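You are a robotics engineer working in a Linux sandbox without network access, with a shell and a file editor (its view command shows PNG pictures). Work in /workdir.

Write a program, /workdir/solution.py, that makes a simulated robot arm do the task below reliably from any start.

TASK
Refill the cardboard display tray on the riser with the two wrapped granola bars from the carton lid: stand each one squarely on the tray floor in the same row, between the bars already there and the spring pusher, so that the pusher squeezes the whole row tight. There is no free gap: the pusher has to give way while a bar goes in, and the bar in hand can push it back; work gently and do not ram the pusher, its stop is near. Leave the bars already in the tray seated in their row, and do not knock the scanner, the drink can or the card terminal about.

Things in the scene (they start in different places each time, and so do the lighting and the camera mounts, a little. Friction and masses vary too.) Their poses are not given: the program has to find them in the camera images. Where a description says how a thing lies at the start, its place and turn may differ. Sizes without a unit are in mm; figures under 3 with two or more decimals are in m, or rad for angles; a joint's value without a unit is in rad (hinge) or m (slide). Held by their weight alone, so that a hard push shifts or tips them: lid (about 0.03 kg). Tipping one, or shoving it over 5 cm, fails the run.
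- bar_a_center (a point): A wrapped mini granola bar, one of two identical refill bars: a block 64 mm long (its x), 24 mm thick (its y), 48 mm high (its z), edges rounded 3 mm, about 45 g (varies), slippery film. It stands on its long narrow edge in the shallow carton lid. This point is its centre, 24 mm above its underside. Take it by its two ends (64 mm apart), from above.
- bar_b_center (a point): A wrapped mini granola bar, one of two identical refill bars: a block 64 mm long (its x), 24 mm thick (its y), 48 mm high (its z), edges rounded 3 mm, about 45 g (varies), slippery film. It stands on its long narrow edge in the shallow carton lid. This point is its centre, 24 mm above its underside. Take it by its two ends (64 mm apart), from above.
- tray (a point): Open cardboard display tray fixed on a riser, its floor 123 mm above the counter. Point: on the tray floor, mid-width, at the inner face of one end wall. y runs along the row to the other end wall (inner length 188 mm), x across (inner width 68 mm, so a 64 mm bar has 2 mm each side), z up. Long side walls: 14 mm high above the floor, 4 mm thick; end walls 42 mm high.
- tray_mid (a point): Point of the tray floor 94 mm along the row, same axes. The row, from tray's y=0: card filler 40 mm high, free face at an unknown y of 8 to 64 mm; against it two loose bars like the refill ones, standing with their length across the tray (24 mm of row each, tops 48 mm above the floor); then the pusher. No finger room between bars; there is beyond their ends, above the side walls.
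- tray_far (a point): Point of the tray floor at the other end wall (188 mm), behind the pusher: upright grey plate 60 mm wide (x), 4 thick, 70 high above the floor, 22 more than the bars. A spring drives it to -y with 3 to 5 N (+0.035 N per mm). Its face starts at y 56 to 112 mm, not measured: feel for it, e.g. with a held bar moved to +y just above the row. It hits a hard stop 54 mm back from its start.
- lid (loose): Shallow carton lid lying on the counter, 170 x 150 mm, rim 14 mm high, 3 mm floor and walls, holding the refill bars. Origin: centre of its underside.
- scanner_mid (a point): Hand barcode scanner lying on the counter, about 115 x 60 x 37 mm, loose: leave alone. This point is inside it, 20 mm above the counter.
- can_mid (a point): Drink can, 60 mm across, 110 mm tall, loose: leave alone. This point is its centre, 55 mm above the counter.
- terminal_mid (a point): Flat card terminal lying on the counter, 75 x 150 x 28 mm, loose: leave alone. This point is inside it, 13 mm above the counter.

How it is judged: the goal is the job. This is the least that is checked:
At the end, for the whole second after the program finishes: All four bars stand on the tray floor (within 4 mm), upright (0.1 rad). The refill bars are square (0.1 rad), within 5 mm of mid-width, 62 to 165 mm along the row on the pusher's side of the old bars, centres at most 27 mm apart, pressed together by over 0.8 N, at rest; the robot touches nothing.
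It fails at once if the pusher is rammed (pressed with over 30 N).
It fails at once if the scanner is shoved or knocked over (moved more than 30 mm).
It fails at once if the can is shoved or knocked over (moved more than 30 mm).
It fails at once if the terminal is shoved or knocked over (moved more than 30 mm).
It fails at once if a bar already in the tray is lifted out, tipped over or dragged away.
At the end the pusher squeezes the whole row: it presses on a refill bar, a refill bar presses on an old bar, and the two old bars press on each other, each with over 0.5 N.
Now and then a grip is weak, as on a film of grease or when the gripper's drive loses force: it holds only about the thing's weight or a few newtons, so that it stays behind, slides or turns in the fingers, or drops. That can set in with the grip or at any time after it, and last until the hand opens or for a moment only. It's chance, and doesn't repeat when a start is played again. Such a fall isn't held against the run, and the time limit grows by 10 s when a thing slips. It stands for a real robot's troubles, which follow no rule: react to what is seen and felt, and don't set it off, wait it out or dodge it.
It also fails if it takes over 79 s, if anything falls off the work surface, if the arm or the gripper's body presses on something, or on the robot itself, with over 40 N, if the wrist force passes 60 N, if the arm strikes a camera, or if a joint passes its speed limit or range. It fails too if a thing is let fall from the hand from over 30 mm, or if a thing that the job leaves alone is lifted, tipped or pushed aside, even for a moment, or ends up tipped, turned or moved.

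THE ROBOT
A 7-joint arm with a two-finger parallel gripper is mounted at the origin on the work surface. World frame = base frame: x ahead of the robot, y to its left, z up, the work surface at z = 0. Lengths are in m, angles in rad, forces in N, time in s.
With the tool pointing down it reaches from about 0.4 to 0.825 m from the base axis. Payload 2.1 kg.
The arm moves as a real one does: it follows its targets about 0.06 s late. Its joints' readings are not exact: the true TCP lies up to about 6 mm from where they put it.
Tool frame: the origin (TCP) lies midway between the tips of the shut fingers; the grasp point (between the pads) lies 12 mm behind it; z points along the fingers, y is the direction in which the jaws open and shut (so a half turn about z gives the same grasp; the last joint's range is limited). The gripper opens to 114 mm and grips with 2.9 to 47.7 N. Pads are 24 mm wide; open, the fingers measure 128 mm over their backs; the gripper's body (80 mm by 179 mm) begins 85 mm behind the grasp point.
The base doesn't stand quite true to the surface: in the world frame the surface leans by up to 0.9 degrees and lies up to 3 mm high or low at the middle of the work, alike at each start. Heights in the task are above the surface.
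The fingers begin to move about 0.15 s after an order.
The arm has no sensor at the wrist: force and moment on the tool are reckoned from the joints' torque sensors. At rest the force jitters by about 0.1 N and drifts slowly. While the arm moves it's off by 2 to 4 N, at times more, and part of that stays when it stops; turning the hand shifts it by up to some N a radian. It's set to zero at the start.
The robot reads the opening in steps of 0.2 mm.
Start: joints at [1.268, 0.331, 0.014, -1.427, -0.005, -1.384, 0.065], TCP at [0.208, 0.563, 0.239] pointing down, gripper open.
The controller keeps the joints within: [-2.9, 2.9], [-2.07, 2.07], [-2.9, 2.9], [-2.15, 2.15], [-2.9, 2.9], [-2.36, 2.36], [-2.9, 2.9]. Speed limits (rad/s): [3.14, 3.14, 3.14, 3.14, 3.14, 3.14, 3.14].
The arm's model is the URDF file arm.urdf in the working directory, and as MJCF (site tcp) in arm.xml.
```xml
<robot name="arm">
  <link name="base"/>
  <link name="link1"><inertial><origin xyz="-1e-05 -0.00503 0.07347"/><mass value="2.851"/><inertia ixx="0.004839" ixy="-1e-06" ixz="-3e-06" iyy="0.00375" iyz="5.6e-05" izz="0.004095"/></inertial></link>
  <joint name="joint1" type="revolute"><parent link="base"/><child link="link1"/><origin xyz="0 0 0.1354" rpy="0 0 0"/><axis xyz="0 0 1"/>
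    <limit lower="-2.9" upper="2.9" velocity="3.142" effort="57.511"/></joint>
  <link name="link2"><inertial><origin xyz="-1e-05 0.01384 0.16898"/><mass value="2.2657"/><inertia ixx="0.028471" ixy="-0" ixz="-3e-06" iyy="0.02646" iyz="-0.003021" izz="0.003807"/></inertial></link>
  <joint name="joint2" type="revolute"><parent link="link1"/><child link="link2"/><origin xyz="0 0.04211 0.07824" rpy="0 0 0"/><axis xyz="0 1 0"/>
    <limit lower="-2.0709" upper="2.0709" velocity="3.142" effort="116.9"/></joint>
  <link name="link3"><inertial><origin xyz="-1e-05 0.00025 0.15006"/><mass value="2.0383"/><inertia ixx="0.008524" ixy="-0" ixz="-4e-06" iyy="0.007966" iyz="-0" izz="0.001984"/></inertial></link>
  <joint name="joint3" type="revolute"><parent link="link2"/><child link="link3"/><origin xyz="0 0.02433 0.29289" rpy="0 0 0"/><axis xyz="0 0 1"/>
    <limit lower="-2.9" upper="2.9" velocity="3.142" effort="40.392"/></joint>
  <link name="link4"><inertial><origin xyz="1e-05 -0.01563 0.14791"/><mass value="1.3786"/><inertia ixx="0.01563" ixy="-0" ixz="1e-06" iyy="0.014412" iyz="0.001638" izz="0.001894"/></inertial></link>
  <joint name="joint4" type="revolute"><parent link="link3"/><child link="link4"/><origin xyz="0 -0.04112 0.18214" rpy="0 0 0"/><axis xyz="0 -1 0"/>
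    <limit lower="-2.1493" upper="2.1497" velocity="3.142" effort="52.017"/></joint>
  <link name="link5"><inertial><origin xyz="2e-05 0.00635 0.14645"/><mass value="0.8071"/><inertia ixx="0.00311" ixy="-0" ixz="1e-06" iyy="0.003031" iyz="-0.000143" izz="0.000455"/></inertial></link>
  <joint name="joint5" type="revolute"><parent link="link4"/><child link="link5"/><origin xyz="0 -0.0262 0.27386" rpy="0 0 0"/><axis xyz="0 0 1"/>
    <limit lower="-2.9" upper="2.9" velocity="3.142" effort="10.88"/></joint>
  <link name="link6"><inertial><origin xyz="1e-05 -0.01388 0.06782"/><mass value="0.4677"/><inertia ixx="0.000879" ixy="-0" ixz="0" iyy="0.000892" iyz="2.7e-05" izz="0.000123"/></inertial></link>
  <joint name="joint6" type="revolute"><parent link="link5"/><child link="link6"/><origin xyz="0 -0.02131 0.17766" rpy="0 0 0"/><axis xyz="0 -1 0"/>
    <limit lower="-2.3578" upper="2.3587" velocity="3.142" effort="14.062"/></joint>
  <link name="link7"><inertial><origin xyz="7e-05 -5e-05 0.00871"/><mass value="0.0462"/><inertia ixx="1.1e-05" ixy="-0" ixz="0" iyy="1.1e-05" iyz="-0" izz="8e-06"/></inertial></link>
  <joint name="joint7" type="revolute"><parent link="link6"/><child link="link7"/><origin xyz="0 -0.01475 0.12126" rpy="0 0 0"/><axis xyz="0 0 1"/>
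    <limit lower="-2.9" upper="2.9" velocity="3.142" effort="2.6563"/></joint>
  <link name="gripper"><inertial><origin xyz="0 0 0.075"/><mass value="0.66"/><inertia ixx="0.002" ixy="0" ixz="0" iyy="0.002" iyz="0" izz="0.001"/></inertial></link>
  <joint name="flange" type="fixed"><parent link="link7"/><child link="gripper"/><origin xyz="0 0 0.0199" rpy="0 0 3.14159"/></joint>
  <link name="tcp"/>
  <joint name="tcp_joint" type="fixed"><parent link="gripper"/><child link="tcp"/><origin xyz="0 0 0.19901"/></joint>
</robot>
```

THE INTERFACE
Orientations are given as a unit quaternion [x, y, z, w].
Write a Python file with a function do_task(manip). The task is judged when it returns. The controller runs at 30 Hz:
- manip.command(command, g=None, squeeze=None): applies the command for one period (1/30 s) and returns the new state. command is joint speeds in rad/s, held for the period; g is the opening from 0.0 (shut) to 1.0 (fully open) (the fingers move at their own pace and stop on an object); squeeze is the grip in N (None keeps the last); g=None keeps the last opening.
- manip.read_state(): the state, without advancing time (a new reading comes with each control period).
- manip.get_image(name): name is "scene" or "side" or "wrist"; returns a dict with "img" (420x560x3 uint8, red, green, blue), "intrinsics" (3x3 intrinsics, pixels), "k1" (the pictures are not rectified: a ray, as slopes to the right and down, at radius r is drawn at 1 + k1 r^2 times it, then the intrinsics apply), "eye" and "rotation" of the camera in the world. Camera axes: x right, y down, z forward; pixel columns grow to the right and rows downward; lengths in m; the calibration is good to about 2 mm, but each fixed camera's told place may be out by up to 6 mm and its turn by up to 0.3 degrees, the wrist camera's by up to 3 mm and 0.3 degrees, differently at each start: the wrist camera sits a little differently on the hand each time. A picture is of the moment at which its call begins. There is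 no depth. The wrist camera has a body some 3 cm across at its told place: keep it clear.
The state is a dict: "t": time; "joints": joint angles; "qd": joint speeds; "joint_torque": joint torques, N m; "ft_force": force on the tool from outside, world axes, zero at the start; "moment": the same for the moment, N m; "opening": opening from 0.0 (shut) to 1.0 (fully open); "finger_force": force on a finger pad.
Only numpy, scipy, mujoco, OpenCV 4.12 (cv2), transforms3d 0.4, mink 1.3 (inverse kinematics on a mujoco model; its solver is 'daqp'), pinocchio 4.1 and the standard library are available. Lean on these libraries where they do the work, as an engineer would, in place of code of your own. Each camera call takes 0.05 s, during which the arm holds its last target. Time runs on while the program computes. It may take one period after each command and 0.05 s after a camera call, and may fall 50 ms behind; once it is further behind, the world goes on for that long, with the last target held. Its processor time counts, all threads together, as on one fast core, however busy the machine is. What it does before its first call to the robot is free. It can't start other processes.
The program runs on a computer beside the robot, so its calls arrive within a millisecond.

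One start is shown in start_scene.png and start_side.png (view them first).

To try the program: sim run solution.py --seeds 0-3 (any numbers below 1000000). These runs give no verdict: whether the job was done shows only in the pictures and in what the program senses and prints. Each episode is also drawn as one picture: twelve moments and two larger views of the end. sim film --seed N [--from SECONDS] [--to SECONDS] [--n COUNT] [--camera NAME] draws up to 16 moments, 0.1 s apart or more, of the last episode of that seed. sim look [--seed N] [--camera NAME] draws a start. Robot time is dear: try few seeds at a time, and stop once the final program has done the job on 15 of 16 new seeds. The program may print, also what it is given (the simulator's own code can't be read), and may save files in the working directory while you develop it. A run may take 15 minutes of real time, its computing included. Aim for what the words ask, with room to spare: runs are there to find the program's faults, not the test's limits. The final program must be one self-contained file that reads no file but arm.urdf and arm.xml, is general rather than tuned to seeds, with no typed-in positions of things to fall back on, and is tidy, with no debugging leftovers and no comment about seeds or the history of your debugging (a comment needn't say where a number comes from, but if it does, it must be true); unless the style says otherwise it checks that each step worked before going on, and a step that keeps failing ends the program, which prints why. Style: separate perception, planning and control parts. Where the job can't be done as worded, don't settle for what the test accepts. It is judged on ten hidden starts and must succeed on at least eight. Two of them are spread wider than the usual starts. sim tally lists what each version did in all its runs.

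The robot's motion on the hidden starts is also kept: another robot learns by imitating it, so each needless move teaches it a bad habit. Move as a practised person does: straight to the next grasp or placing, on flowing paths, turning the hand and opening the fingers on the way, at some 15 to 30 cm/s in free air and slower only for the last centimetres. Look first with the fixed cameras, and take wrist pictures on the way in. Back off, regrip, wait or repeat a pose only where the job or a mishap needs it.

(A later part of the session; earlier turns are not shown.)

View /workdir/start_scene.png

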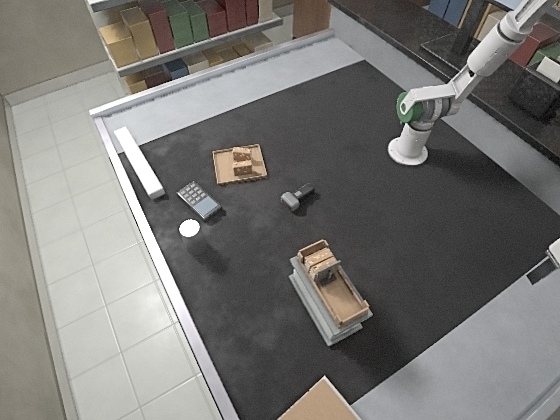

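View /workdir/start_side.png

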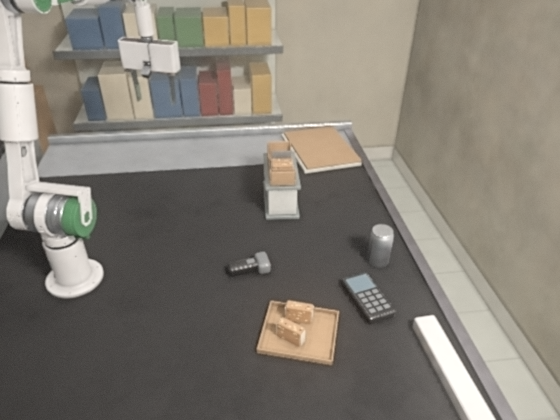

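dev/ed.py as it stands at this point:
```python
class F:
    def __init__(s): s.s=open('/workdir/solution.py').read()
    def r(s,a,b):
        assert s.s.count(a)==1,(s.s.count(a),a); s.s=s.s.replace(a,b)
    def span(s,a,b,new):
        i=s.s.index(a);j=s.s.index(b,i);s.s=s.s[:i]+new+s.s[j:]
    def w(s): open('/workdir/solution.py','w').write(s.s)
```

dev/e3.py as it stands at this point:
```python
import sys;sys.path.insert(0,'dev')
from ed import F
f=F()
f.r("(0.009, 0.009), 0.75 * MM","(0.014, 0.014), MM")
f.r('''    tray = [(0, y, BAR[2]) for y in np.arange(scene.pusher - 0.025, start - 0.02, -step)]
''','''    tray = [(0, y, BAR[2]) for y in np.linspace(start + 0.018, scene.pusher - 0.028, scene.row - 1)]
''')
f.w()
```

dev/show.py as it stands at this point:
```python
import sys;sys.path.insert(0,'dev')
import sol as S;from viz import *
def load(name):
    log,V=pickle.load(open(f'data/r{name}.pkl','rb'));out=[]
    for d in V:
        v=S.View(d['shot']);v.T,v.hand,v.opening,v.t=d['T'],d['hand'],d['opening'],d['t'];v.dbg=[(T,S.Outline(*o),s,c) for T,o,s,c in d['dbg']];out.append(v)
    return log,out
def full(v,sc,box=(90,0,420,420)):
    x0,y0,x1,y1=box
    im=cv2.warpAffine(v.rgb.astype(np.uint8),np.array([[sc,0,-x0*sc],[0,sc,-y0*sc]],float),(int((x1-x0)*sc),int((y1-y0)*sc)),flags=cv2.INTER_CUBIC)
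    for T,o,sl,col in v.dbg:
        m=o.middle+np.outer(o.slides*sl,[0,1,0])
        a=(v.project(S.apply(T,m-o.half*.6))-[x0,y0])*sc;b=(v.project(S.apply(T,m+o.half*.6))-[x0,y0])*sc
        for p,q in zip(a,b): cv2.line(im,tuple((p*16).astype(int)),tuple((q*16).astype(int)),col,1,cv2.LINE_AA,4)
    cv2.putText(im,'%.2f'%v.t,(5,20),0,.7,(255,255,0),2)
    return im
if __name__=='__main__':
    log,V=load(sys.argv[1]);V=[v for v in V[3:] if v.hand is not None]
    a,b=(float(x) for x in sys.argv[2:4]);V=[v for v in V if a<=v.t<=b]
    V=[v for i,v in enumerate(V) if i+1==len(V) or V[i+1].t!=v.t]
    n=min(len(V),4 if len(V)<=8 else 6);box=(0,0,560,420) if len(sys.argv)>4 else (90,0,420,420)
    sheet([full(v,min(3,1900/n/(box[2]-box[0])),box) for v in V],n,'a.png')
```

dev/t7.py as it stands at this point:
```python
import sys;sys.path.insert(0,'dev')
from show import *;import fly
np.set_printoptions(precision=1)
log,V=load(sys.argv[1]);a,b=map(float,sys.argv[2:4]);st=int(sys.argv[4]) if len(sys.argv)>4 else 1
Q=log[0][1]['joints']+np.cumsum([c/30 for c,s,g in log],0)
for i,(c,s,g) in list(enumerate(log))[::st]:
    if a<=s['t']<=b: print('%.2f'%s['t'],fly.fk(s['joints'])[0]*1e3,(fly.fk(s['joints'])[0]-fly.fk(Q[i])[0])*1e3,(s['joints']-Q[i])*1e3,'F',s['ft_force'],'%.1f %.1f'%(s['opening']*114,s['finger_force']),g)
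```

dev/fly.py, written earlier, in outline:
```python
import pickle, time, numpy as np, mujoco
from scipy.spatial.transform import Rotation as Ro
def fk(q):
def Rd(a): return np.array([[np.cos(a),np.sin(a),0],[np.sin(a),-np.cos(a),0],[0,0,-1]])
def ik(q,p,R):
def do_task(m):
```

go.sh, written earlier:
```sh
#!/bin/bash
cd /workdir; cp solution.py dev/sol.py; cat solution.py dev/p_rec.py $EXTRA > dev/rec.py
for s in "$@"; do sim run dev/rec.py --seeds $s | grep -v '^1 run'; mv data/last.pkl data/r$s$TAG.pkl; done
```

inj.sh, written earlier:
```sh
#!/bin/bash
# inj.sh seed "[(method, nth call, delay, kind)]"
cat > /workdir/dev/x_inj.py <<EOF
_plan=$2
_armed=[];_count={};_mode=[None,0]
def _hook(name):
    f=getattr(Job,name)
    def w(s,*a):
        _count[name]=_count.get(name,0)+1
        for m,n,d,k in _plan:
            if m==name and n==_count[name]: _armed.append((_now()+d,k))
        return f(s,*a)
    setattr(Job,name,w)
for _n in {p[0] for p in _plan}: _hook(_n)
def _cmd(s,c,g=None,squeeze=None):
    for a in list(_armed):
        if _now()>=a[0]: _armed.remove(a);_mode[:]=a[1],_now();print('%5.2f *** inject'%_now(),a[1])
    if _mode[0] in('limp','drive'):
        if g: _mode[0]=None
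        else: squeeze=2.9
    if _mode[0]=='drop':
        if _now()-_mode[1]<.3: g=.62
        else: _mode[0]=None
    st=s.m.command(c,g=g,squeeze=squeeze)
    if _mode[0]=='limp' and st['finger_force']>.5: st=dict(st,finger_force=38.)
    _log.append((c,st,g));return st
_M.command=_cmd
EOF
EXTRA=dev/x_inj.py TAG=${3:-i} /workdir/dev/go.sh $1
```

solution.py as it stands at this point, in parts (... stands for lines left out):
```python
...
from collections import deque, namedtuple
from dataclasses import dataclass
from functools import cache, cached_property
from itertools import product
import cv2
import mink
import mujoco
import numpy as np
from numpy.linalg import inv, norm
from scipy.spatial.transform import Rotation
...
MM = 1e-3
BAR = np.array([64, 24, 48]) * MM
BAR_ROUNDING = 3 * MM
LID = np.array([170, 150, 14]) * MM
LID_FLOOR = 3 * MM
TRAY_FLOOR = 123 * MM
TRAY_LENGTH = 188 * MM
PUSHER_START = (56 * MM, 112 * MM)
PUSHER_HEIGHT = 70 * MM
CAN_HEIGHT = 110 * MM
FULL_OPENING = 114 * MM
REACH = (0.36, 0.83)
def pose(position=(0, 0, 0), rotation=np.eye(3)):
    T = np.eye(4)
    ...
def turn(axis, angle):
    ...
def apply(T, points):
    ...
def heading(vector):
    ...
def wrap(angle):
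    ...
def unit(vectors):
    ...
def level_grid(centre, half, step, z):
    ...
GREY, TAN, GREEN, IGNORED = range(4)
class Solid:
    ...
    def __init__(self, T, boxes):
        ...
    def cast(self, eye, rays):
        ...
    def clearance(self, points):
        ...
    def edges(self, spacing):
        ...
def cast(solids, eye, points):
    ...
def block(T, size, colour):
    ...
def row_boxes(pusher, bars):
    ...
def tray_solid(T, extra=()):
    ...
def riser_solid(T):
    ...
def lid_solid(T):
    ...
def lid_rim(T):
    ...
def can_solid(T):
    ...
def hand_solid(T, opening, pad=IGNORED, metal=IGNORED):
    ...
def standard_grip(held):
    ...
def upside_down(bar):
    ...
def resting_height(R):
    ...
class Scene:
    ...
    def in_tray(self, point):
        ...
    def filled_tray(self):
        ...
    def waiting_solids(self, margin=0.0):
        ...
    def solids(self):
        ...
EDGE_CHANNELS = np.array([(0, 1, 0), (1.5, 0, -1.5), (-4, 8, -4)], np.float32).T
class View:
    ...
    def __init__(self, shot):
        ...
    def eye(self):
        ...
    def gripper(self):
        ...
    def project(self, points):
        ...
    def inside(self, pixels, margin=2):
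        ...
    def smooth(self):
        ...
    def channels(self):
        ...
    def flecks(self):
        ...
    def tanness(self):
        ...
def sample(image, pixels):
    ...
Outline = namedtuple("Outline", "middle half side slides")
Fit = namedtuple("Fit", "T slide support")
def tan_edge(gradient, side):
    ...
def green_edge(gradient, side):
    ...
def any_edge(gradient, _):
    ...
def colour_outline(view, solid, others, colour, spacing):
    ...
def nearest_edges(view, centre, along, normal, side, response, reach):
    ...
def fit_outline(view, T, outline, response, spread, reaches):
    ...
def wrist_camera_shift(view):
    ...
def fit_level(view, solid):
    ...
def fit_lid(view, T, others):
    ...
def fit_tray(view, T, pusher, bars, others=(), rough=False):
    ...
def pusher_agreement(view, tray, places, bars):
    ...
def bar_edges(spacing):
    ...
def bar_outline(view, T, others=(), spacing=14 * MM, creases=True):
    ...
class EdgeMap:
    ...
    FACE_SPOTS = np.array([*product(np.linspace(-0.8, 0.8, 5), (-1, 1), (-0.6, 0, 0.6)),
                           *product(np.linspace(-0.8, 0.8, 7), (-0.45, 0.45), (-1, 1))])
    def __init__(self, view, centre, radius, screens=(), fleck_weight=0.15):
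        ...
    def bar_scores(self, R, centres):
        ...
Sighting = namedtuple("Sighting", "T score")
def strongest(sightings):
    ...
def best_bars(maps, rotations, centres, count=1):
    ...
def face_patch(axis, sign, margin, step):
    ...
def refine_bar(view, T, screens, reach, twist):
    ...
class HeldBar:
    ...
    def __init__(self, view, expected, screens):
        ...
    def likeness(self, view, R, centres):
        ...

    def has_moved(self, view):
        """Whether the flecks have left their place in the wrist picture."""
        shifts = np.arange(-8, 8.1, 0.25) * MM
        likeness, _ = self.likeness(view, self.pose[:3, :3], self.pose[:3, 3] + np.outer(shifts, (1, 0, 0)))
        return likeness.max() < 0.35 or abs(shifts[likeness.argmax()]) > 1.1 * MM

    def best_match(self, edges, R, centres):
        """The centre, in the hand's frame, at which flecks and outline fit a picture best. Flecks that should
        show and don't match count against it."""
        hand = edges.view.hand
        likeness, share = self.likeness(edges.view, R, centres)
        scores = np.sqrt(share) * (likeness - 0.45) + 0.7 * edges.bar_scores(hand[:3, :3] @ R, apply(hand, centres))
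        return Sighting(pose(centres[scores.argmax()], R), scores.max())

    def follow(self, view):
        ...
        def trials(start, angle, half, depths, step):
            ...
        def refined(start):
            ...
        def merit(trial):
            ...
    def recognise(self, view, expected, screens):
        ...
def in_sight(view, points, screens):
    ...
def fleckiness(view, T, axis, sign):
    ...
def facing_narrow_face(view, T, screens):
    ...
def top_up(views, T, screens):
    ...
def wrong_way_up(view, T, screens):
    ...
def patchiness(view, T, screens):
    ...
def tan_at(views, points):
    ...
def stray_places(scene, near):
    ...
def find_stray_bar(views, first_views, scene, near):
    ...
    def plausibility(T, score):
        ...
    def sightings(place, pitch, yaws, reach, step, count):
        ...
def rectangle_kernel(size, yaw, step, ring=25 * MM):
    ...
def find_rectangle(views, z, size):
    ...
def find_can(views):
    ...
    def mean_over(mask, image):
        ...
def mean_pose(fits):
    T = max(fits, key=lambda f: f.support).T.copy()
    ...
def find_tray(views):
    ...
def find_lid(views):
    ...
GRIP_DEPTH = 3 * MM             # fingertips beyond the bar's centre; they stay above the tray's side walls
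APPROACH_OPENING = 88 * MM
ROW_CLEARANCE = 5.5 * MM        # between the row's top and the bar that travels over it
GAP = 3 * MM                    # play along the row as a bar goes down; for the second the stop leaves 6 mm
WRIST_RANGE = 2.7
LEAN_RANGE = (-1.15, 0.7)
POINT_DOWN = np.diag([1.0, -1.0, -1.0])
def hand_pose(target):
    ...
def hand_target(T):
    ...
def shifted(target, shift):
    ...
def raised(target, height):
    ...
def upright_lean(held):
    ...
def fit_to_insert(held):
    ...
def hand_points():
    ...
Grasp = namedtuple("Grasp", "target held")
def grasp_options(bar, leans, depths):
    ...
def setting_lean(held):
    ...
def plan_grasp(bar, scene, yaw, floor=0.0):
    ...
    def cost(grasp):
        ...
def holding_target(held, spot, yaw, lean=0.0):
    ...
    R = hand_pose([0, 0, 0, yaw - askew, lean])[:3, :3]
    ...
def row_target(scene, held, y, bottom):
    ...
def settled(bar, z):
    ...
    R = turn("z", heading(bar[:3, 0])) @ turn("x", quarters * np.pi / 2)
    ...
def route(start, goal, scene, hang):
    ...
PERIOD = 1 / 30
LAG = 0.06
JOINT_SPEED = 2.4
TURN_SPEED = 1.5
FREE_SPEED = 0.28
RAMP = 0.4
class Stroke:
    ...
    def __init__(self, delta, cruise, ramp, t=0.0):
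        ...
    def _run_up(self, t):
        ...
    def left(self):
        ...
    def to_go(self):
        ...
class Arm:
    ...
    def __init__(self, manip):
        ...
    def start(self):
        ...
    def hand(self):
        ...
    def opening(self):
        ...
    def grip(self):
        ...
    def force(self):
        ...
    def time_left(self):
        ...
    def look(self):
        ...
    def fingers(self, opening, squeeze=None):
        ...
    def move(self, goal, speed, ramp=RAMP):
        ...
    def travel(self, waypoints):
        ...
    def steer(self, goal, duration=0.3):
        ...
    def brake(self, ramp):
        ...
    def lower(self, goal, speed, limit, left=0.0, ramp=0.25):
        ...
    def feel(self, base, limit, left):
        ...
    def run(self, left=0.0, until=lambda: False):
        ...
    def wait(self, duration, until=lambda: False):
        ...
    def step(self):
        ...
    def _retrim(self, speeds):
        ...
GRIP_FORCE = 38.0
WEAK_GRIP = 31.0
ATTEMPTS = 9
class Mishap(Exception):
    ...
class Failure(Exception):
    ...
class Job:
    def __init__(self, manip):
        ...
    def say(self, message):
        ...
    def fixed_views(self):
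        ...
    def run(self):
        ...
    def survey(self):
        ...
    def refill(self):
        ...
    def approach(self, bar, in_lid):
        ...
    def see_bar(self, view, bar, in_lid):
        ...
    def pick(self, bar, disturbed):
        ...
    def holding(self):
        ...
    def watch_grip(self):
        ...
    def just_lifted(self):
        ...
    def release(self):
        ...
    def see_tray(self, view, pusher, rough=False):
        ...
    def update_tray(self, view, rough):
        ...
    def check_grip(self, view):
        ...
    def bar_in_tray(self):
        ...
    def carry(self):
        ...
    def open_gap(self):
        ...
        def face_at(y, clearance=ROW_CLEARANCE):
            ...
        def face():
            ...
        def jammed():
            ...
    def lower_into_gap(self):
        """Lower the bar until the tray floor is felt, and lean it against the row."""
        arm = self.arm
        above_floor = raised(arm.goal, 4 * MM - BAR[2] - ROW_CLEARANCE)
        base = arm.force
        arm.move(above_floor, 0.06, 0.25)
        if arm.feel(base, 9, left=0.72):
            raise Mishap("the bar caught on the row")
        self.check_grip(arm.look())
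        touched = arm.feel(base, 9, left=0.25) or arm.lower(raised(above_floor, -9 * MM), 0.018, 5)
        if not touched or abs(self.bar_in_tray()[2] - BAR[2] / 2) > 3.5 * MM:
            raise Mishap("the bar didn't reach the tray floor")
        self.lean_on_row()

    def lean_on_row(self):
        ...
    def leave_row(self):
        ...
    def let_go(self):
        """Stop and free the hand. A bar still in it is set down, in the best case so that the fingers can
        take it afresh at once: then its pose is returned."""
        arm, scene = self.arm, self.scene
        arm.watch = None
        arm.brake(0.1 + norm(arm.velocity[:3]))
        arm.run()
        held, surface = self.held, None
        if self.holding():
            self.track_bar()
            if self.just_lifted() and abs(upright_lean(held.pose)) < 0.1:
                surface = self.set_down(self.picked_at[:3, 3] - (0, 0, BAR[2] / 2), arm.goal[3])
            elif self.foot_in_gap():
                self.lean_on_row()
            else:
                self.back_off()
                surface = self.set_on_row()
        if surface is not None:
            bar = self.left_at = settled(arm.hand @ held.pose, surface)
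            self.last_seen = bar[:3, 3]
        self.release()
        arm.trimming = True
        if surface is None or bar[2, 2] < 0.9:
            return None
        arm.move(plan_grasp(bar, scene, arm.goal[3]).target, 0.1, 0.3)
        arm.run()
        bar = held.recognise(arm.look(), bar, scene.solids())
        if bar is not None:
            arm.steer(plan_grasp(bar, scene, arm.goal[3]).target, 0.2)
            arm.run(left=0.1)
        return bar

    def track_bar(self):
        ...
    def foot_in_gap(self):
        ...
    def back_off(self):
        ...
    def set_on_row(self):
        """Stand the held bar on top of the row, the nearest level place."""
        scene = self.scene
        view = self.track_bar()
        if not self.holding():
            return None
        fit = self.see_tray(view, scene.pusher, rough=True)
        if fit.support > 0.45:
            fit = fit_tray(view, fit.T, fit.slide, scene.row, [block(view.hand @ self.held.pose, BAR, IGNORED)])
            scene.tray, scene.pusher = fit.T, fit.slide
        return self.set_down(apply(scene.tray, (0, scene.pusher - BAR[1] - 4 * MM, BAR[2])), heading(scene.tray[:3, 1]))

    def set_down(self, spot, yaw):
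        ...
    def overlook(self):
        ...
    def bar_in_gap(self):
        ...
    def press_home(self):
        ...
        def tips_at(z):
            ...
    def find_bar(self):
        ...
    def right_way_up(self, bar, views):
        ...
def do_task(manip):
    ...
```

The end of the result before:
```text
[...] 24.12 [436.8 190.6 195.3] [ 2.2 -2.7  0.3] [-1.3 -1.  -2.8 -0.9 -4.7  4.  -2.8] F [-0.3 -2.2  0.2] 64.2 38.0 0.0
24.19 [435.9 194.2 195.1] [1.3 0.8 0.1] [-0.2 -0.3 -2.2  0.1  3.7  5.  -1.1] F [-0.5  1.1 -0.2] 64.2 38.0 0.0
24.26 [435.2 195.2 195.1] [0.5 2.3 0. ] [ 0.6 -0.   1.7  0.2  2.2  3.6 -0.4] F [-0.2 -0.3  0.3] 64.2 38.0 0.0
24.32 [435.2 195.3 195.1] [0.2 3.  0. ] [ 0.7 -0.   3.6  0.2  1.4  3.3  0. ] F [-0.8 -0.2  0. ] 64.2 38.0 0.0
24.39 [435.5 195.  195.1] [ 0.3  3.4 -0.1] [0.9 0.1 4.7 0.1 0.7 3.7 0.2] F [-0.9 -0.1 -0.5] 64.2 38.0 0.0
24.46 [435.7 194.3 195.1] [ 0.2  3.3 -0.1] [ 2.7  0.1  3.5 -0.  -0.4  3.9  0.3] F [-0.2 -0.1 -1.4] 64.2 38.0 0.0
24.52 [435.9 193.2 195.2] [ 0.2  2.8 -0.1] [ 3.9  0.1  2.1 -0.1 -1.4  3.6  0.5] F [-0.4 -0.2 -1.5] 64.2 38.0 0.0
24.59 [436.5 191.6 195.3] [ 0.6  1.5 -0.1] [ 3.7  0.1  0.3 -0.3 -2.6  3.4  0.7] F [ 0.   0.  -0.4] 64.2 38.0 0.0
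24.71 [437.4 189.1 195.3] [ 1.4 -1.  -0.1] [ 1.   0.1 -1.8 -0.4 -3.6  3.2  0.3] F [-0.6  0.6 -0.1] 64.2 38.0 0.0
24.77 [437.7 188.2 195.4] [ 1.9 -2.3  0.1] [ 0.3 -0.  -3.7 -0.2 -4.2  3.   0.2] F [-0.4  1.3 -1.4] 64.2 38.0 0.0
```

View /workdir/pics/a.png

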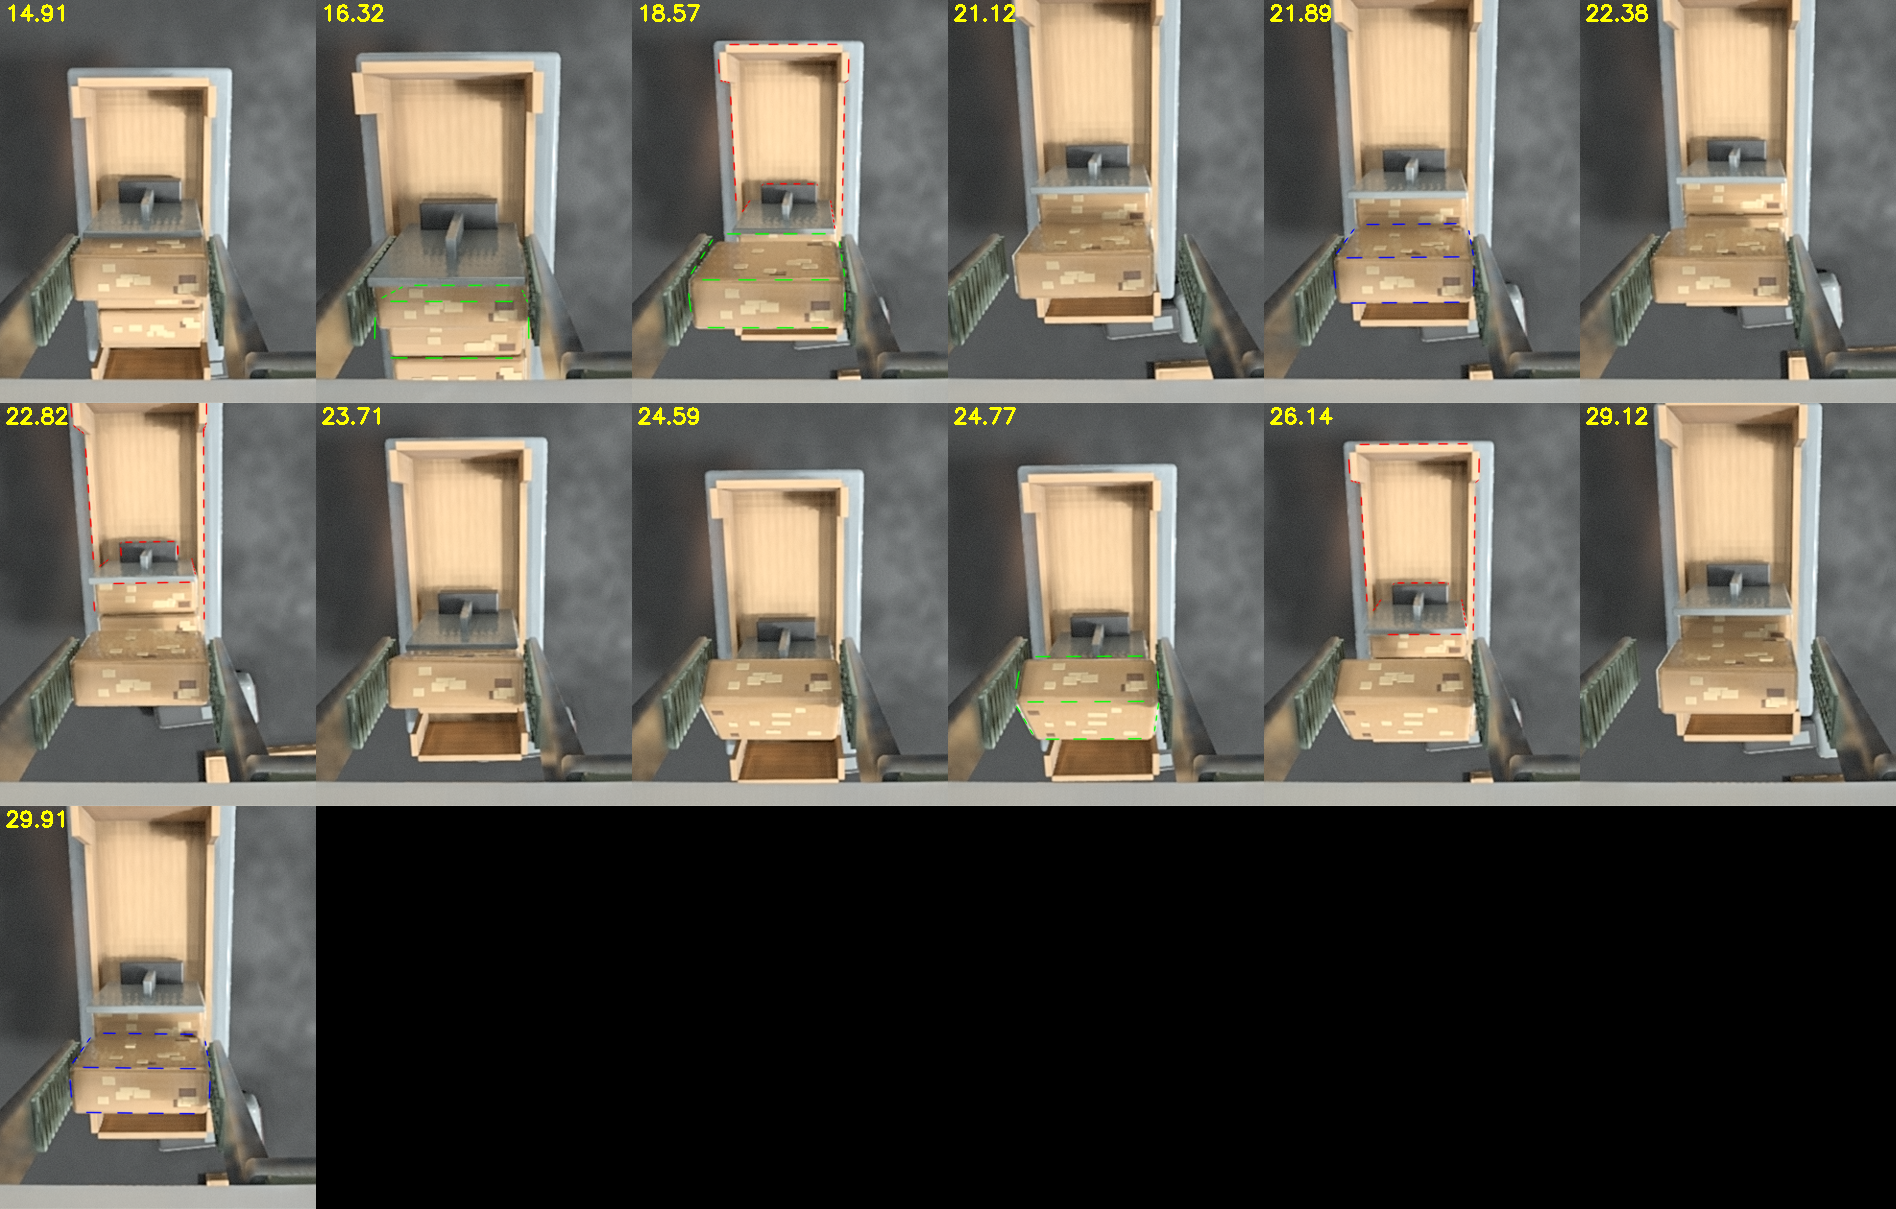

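```bash
cd /workdir && cat > dev/e3.py <<'EOF'
import sys;sys.path.insert(0,'dev')
from ed import F
f=F()
f.span('''        shifts = np.arange(-8, 8.1, 0.25) * MM''','''
    def best_match''','''        shifts = np.arange(-14, 8.1, 0.25) * MM
        R, centres = self.pose[:3, :3], self.pose[:3, 3] + np.outer(shifts, (1, 0, 0))
        likeness, share = self.likeness(view, R, centres)
        if share == 0:
            return False
        if likeness.max() < 0.35 or abs(shifts[likeness.argmax()]) > 1.1 * MM:
            return True
        return likeness.max() < 0.6 and any(
            self.likeness(view, turn("y", angle) @ R, centres)[0].max() > likeness.max() + 0.2 for angle in (-0.2, -0.4))
''')
f.r('''"""Whether the flecks have left their place in the wrist picture."""''','''"""Whether the flecks, as far as they show, have left their place in the wrist picture."""''')
f.r("left=0.72):","left=0.58):")
f.r('''        if not touched or abs(self.bar_in_tray()[2] - BAR[2] / 2) > 3.5 * MM:
            raise Mishap("the bar didn't reach the tray floor")
        self.lean_on_row()
''','''        if touched and self.bar_in_tray()[2] > BAR[2] / 2 + 3.5 * MM:
            raise Mishap("the bar stopped above the tray floor")
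        self.lean_on_row()
        if not touched:
            self.release()
            raise Mishap("the bar has stayed behind in the gap")
''')
f.r('''            self.track_bar()
            if self.just_lifted()''','''            before = held.pose
            self.track_bar()
            slipping = held.pose is not before or arm.grip < WEAK_GRIP
            if self.just_lifted()''')
f.r("elif self.foot_in_gap():","elif slipping and self.foot_in_gap():")
f.w()
EOF
python dev/e3.py; dev/inj.sh 37 "[('lower_into_gap',1,0.62,'drop'),('open_gap',2,0.0,'limp')]"
```

```text
seed 37: ran (40.93 s, 2.09 s of it while the program computed)
  peaks (forces smoothed over 0.04 s; joint_speed as a share of its limit): {'wrist_N': 17.02, 'joint_speed': 0.51}
  printed:
     4.03   refine_bar [ 421.41  -302.98    25.314] d [2.841 1.476] 0.60
     5.32   held [-0.441  0.    -3.586] lean -0.0 yaw -1.4 roll -0.1 exp [ 0.059  0.03  -3.586] open 64.6
     7.77   fit_tray [637.037 179.873 121.314] 97.45 pusher 83.0 (exp 83.0) sup 0.67
     7.77     like 0.96 at 0.00
     8.65     like 0.97 at 0.00
     8.65   fit_tray [636.781 179.901 116.785] 97.39 pusher 81.6 (exp 83.0) sup 0.85
     9.67     like 0.93 at 0.00
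    10.05     like 0.92 at 0.00
    10.05   fit_tray [636.208 179.484 115.796] 97.33 pusher 109.1 (exp 109.3) sup 0.87
    10.60     like 0.91 at 0.00
    10.68 *** inject drop
    11.75   lower False [ 0.374  3.368 -4.784] held [-0.441  0.    -3.586] open 64.2
     12.1 s: the bar has stayed behind in the gap
     13.3 s: pressing the bar home
     16.5 s: 3 bars stand in the row
    19.37   refine_bar [ 397.526 -362.857   25.545] d [0.371 1.571] 0.69
    20.62   held [-2.143  0.    -3.168] lean 0.0 yaw 2.7 roll 0.0 exp [ 0.107 -0.206 -3.169] open 64.8
    23.30     like 0.94 at 0.00
    23.30 *** inject limp
    24.35     like 0.94 at 0.00
    24.35   fit_tray [636.443 179.561 116.373] 97.33 pusher 105.9 (exp 105.6) sup 0.90
    25.30     like 0.48 at 1.75
     25.3 s: the bar has moved in the fingers
    25.52     like 0.42 at 3.25
    25.52   follow [-13.643   0.     -5.   ] lean -36.0 yaw 2.2 roll 1.6
    26.82     like 0.66 at 1.50
    26.82   follow [-11.643   0.     -6.   ] lean -36.0 yaw 2.2 roll 1.6
    26.82   fit_tray [636.266 179.451 116.373] 97.33 pusher 105.7 (exp 105.9) sup 0.87
    26.82   fit_tray [636.265 179.474 116.168] 97.34 pusher 105.7 (exp 105.7) sup 0.87
    28.82   lower True [  0.208 -37.992  47.402] held [-11.643   0.     -6.   ] open 64.4
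    29.82   recognise None
    30.90   stray (array([626.347, 236.514, 188.168]), array([0., 0., 1.]), np.float64(0.94))
    32.51   refine_bar [626.347 236.514 188.168] d [0. 0.] 0.79
    34.23   held [-0.169  0.    -3.115] lean 0.0 yaw 2.5 roll -0.0 exp [ 0.331 -0.206 -3.115] open 64.6
    34.74     like 0.99 at 0.00
    35.23     like 0.99 at 0.00
    35.23   fit_tray [636.297 179.545 116.807] 97.28 pusher 106.0 (exp 105.7) sup 0.88
    36.24     like 0.97 at 0.00
    36.73     like 0.97 at 0.00
    36.73   fit_tray [636.041 179.015 115.274] 97.32 pusher 131.2 (exp 131.9) sup 0.92
    36.98     like 0.97 at 0.00
    36.98   fit_tray [636.067 178.974 116.176] 97.32 pusher 132.4 (exp 132.1) sup 0.91
    37.52     like 0.88 at -0.25
    38.41   lower True [-1.75   5.388 -1.171] held [-0.169  0.    -3.115] open 64.6
    39.27   fit_tray [636.141 179.474 115.205] 97.37 pusher 129.5 (exp 130.0) sup 0.80
     39.3 s: 4 bars stand in the row
seed 37 drawn, picture: /workdir/pics/film_60_37.png
```

```bash
cd /workdir && python dev/show.py 37i 19 35;  python dev/t7.py 37i 19.2 20.7 3; python dev/t7.py 37i 32.5 34.3 4
```

View /workdir/pics/a.png

View /workdir/pics/film_60_37.png

```text
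19.20 [ 398.4 -356.5  146.2] [-2.4  1.7  5.6] [ 11.4 -12.6  -8.3  -3.9  -6.1  -4.1   0.2] F [ 1.   1.2 -0. ] 88.1 0.0 0.7719298245614035
19.30 [ 394.1 -366.9  139.1] [-5.8 -5.7  9.1] [  2.8 -10.4 -14.7   6.9  -5.9 -12.4  -0.9] F [-1.5 -1.   0.4] 88.1 0.0 0.7719298245614035
19.45 [ 401.  -363.4  122.3] [ 1.  -2.6  6.7] [ 2.2 -5.9 -3.2  8.3 -3.  -7.2 -0.2] F [ 2.6  2.  -0.9] 88.1 0.0 0.7719298245614035
19.55 [ 402.8 -362.1  110.5] [ 3.3 -1.7  9.7] [  4.4  -9.2  -1.4  11.7  -3.4 -11.8 -16.8] F [ 0.2  1.8 -1.2] 88.1 0.0 0.7719298245614035
19.65 [ 400.1 -362.6   95.6] [ 0.7 -2.7  8. ] [  0.9  -7.9  -2.4   9.2  -3.4 -11.2 -19.8] F [-0.6  2.2 -1.7] 88.1 0.0 0.7719298245614035
19.75 [ 398.  -361.3   82.9] [-1.1 -1.3  6.6] [  2.   -6.8  -3.6   7.2  -3.2 -14.5   1.1] F [-0.1  1.2 -2.2] 88.1 0.0 0.7719298245614035
19.85 [ 398.  -362.2   71.9] [-1.  -1.9  6.5] [  2.1  -6.9  -4.1   6.6  -3.8 -12.4   1.8] F [0.7 0.6 0.3] 88.1 0.0 0.7719298245614035
19.95 [ 397.7 -362.9   60.7] [-1.2 -2.5  6.8] [  1.7  -7.7  -4.7   6.5  -4.1 -12.1   2. ] F [0.4 1.  0.3] 88.1 0.0 0.7719298245614035
20.05 [ 397.6 -363.    48.9] [-1.3 -2.7  6.8] [  1.6  -8.1  -4.8   5.9  -4.1 -11.7   1.2] F [ 0.1  2.  -0.4] 88.1 0.0 0.7719298245614035
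20.15 [ 397.5 -363.    37.2] [-1.3 -2.7  5.9] [ 1.5 -7.2 -4.8  4.8 -4.1 -9.8  0.6] F [ 0.5  2.  -0.9] 88.1 0.0 0.7719298245614035
20.25 [ 397.3 -362.8   27.7] [-1.6 -2.5  3.2] [ 1.3 -3.8 -4.6  2.4 -4.  -4.6  0. ] F [ 1.2  2.2 -0.8] 88.1 0.0 0.7719298245614035
20.35 [ 397.3 -362.9   23.3] [-1.6 -2.5  0.7] [ 1.2 -0.4 -4.5  0.5 -3.9  0.7 -0.8] F [ 0.   1.3 -1.4] 88.1 0.0 0.0
20.45 [ 397.7 -363.2   22.7] [-1.3 -2.9  0.2] [ 1.2  0.5 -4.6  0.3 -4.   2.8 -1.3] F [ 0.2  1.7 -1.4] 85.0 0.0 0.0
20.55 [ 397.7 -363.1   22.5] [-1.2 -2.9  0. ] [ 1.1  0.9 -4.5  0.5 -4.   3.1 -1.1] F [ 0.6  1.8 -1.4] 73.3 0.0 0.0
20.70 [ 397.7 -363.1   22.4] [-1.2 -3.  -0.2] [ 0.8  1.3 -4.1  0.6 -4.3  3.1 -0.6] F [ 0.4  1.7 -0.4] 64.6 38.0 0.0
32.66 [628.3 237.1 268.3] [ 3.7 -2.2  5.5] [-0.3  0.  -2.2 11.6 -6.3 -4.6 -5.1] F [ 0.4  0.8 -0.2] 88.3 0.0 0.7719298245614035
32.79 [627.5 235.9 257.3] [ 3.6 -3.3 10. ] [ -2.4  -3.9  -2.1  15.9  -5.  -10.9  -6.5] F [-0.1 -1.3 -0.2] 88.1 0.0 0.7719298245614035
32.92 [626.5 235.5 243.2] [ 2.8 -3.9  8. ] [-2.5 -5.2 -2.7  9.3 -4.4 -6.5  3.1] F [-0.3 -1.4 -1. ] 88.1 0.0 0.7719298245614035
33.06 [626.2 235.8 232.1] [ 2.5 -3.9  5.4] [-1.9 -3.5 -3.6  6.3 -3.9 -4.1  2.7] F [-0.1 -1.2 -0.3] 88.1 0.0 0.7719298245614035
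33.19 [626.1 236.2 223.3] [ 2.4 -3.8  4.4] [-0.6 -2.2 -4.8  5.8 -3.6 -3.8  1.3] F [ 1.1  0.1 -0.7] 88.1 0.0 0.7719298245614035
33.33 [626.2 235.9 215.2] [ 2.4 -4.1  3.9] [ 0.2 -1.5 -6.   5.6 -4.1 -3.7  0.4] F [ 0.6 -1.1 -2.1] 88.1 0.0 0.7719298245614035
33.46 [625.9 237.1 207.3] [ 2.1 -3.1  3.6] [ 1.2 -1.3 -5.2  5.3 -4.2 -3.7 -0.3] F [-0.2 -0.2 -1.4] 88.1 0.0 0.7719298245614035
33.59 [625.7 237.9 199.5] [ 1.7 -1.9  3.5] [ 2.3 -1.3 -4.3  5.2 -4.3 -3.6 -0.9] F [ 0.2  0.  -0.5] 88.1 0.0 0.7719298245614035
33.73 [625.7 238.  191.8] [ 1.4 -1.3  3. ] [ 2.8 -1.2 -3.7  4.3 -4.3 -2.7 -0.7] F [ 0.3 -0.3 -1.2] 88.1 0.0 0.7719298245614035
33.86 [626.  236.9 186.4] [ 1.6 -2.   1.1] [ 1.9 -0.2 -3.7  1.5 -4.4  0.6 -0.6] F [ 0.7 -0.  -0.5] 88.1 0.0 0.0
33.99 [626.4 236.3 185.2] [ 1.9 -2.5  0.2] [ 1.   0.2 -3.8  0.1 -4.5  2.8 -0.5] F [ 1.2 -1.4 -0.5] 87.4 0.0 0.0
34.12 [626.6 236.2 185.1] [ 2.1 -2.7  0.1] [ 0.5  0.4 -3.7  0.2 -4.4  3.  -0.4] F [ 1.3 -1.2 -0.3] 73.3 0.0 0.0
```

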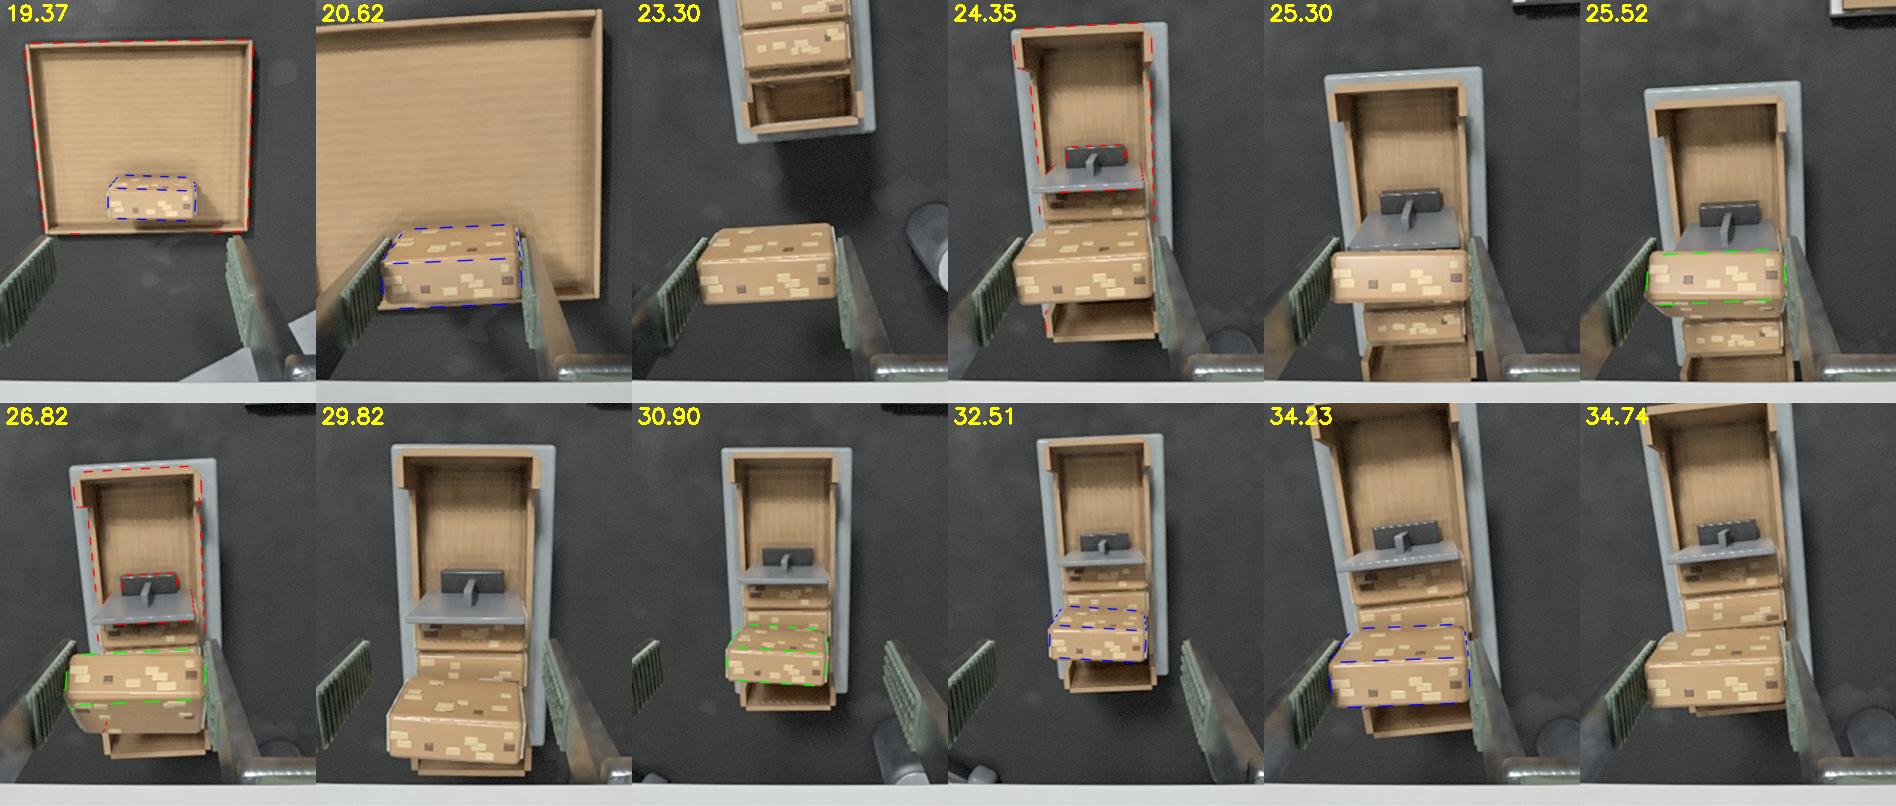

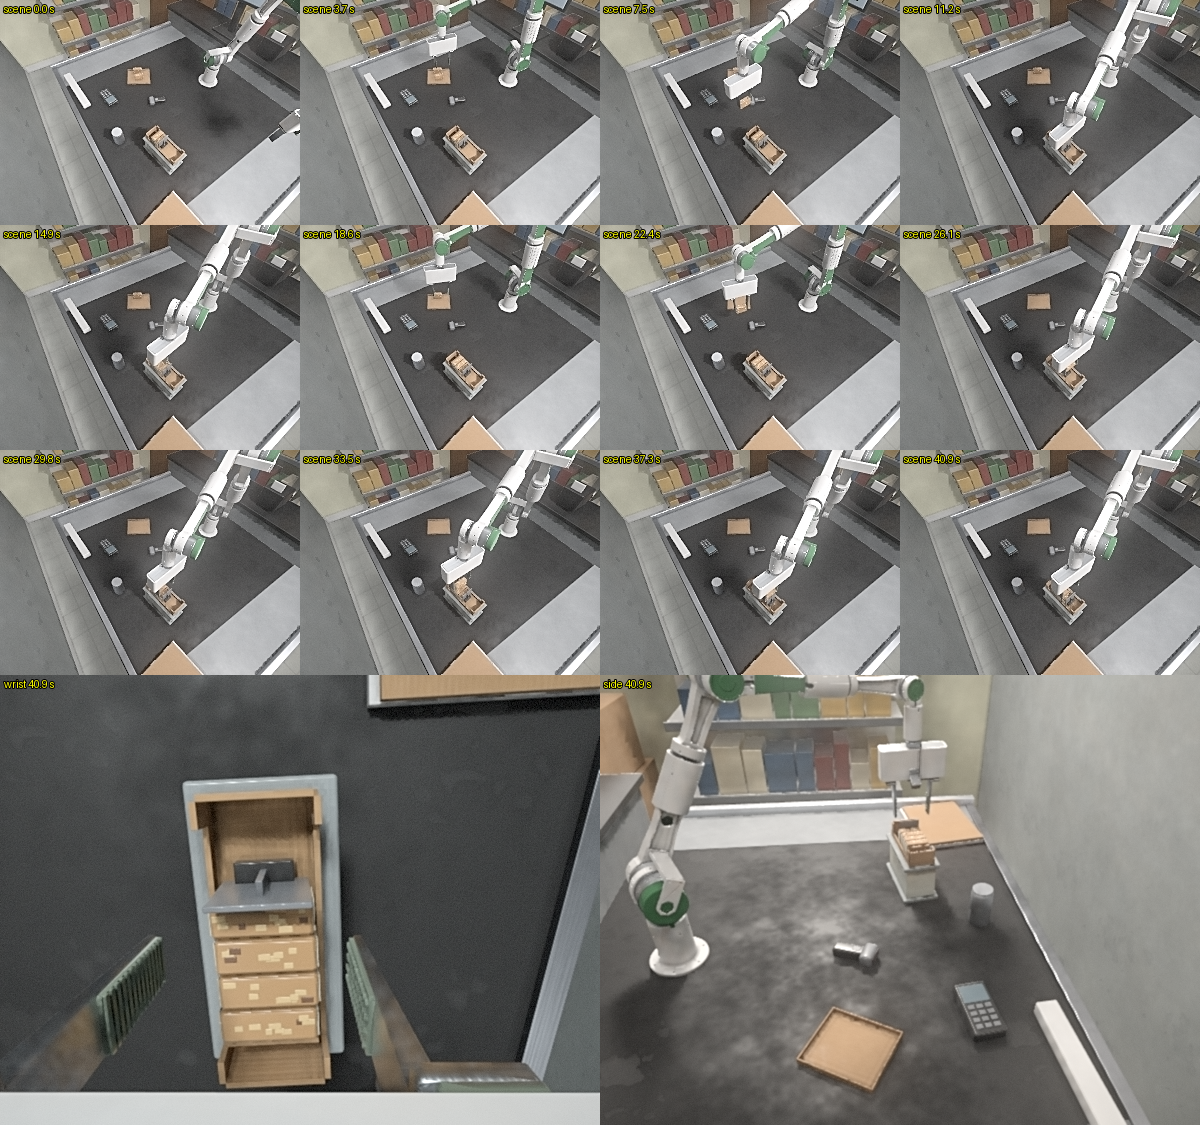

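```bash
cd /workdir && cat > dev/e3.py <<'EOF'
import sys;sys.path.insert(0,'dev')
from ed import F
f=F()
f.r('''        return self.set_down(apply(scene.tray, (0, scene.pusher - BAR[1] - 4 * MM, BAR[2])), heading(scene.tray[:3, 1]))
''','''        upright = abs(upright_lean(self.held.pose) - setting_lean(self.held.pose)) < np.pi / 4
        spot = apply(scene.tray, (0, scene.pusher - (23 if upright else 29) * MM, BAR[2]))
        return self.set_down(spot, heading(scene.tray[:3, 1]))
''')
f.r("bar, at_hand = self.scene.lid @ in_lid, False","bar, at_hand, was_lost = self.scene.lid @ in_lid, False, False")
f.r("self.approach(bar, in_lid), disturbed=in_lid is None)","self.approach(bar, in_lid), check_top=was_lost)")
f.r("                bar = self.find_bar()","                bar, was_lost = self.find_bar(), True")
f.r("def pick(self, bar, disturbed):","def pick(self, bar, check_top):")
f.r('''        view = arm.look()
        held = HeldBar(view, bar, self.scene.solids() if disturbed else [])
        if disturbed and wrong_way_up(view, view.hand @ held.pose, self.scene.solids()):''','''        view = arm.look()
        screens = [solid for solid in self.scene.solids() if solid.clearance(bar[:3, 3]) < 0.05]
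        held = HeldBar(view, bar, screens)
        if check_top and wrong_way_up(view, view.hand @ held.pose, screens):''')
f.w()
EOF
python dev/e3.py; dev/go.sh; python - <<'EOF'
import sys;sys.path.insert(0,'dev')
from show import *;import fly
for n in('37i','31b','34','35','32b','36i'):
    log,V=load(n);Q=np.array([s['joints'] for c,s,g in log]);P=np.array([fly.fk(q)[0] for q in Q])
    print(n,Q.min(0).round(2),Q.max(0).round(2),'rmin %.3f'%np.hypot(P[:,0],P[:,1]).min())
q=log[0][1]['joints']
for z in(.02,.15,.22):
  for r in(.2,.25,.3,.35,.4):
    for k in range(6): q=fly.ik(q,np.array([r,0,z]),fly.Rd(1.5))
    print(z,r,q.round(2))
EOF
awk 'length>125{print FILENAME": "FNR": "length}' solution.py; python -m pyflakes solution.py 2>&1 | head
```

```text
37i [-0.66 -0.19 -0.16 -2.09 -0.03 -1.51 -1.97] [ 1.27  0.57  0.07 -1.15  0.66 -0.86  0.07] rmin 0.335
31b [-0.64 -0.18 -0.16 -2.08 -0.02 -1.39 -2.41] [ 1.27  0.51  0.07 -1.43  0.03 -0.89  0.07] rmin 0.339
34 [-0.4  -0.08 -0.12 -2.02 -0.02 -1.39 -2.05] [ 1.27  0.33  0.09 -1.43  0.02 -0.83  0.07] rmin 0.389
35 [-0.51 -0.15 -0.15 -2.08 -0.02 -1.39 -1.8 ] [ 1.27  0.36  0.07 -1.43  0.02 -0.83  0.07] rmin 0.348
32b [-0.26 -0.05 -0.11 -1.98 -0.31 -1.8  -2.19] [ 1.27  0.62  0.05 -1.15  1.3  -0.87  0.07] rmin 0.397
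36i [-0.26 -0.01 -0.08 -2.03 -0.05 -1.39 -2.13] [ 1.27  0.48  0.05 -1.43  0.98 -0.91  0.07] rmin 0.430
0.02 0.2 [-154.51   -1.78  178.33   22.56   -5.42   14.19   59.07]
0.02 0.25 [-108.74   -6.53  163.64   -9.35   88.3    42.68   56.6 ]
0.02 0.3 [-109.18   -6.09  142.67   -9.     82.98   37.47   49.74]
0.02 0.35 [-77.17 -14.55  66.21 -27.31  78.63  36.35  85.13]
0.02 0.4 [-42.78   1.14  45.16 -29.45  79.73  29.89  85.29]
0.15 0.2 [-45.53   1.13  43.36 -28.9   77.98  29.76  81.42]
0.15 0.25 [-45.53   1.08  43.2  -28.95  77.87  29.82  81.32]
0.15 0.3 [-45.52   0.99  43.06 -29.02  77.81  29.91  81.21]
0.15 0.35 [-45.52   0.87  42.92 -29.1   77.8   30.01  81.08]
0.15 0.4 [-45.53   0.7   42.78 -29.19  77.87  30.13  80.89]
0.22 0.2 [-45.54   1.08  43.46 -29.06  78.08  29.64  81.4 ]
0.22 0.25 [-45.53   1.03  43.32 -29.1   77.98  29.7   81.3 ]
0.22 0.3 [-45.53   0.96  43.18 -29.16  77.91  29.77  81.19]
0.22 0.35 [-45.53   0.86  43.05 -29.23  77.88  29.85  81.06]
0.22 0.4 [-45.53   0.73  42.91 -29.31  77.91  29.95  80.91]
solution.py: 496: 131
solution.py: 775: 129
solution.py: 785: 132
solution.py: 790: 132
solution.py: 845: 134
solution.py: 1455: 128
```

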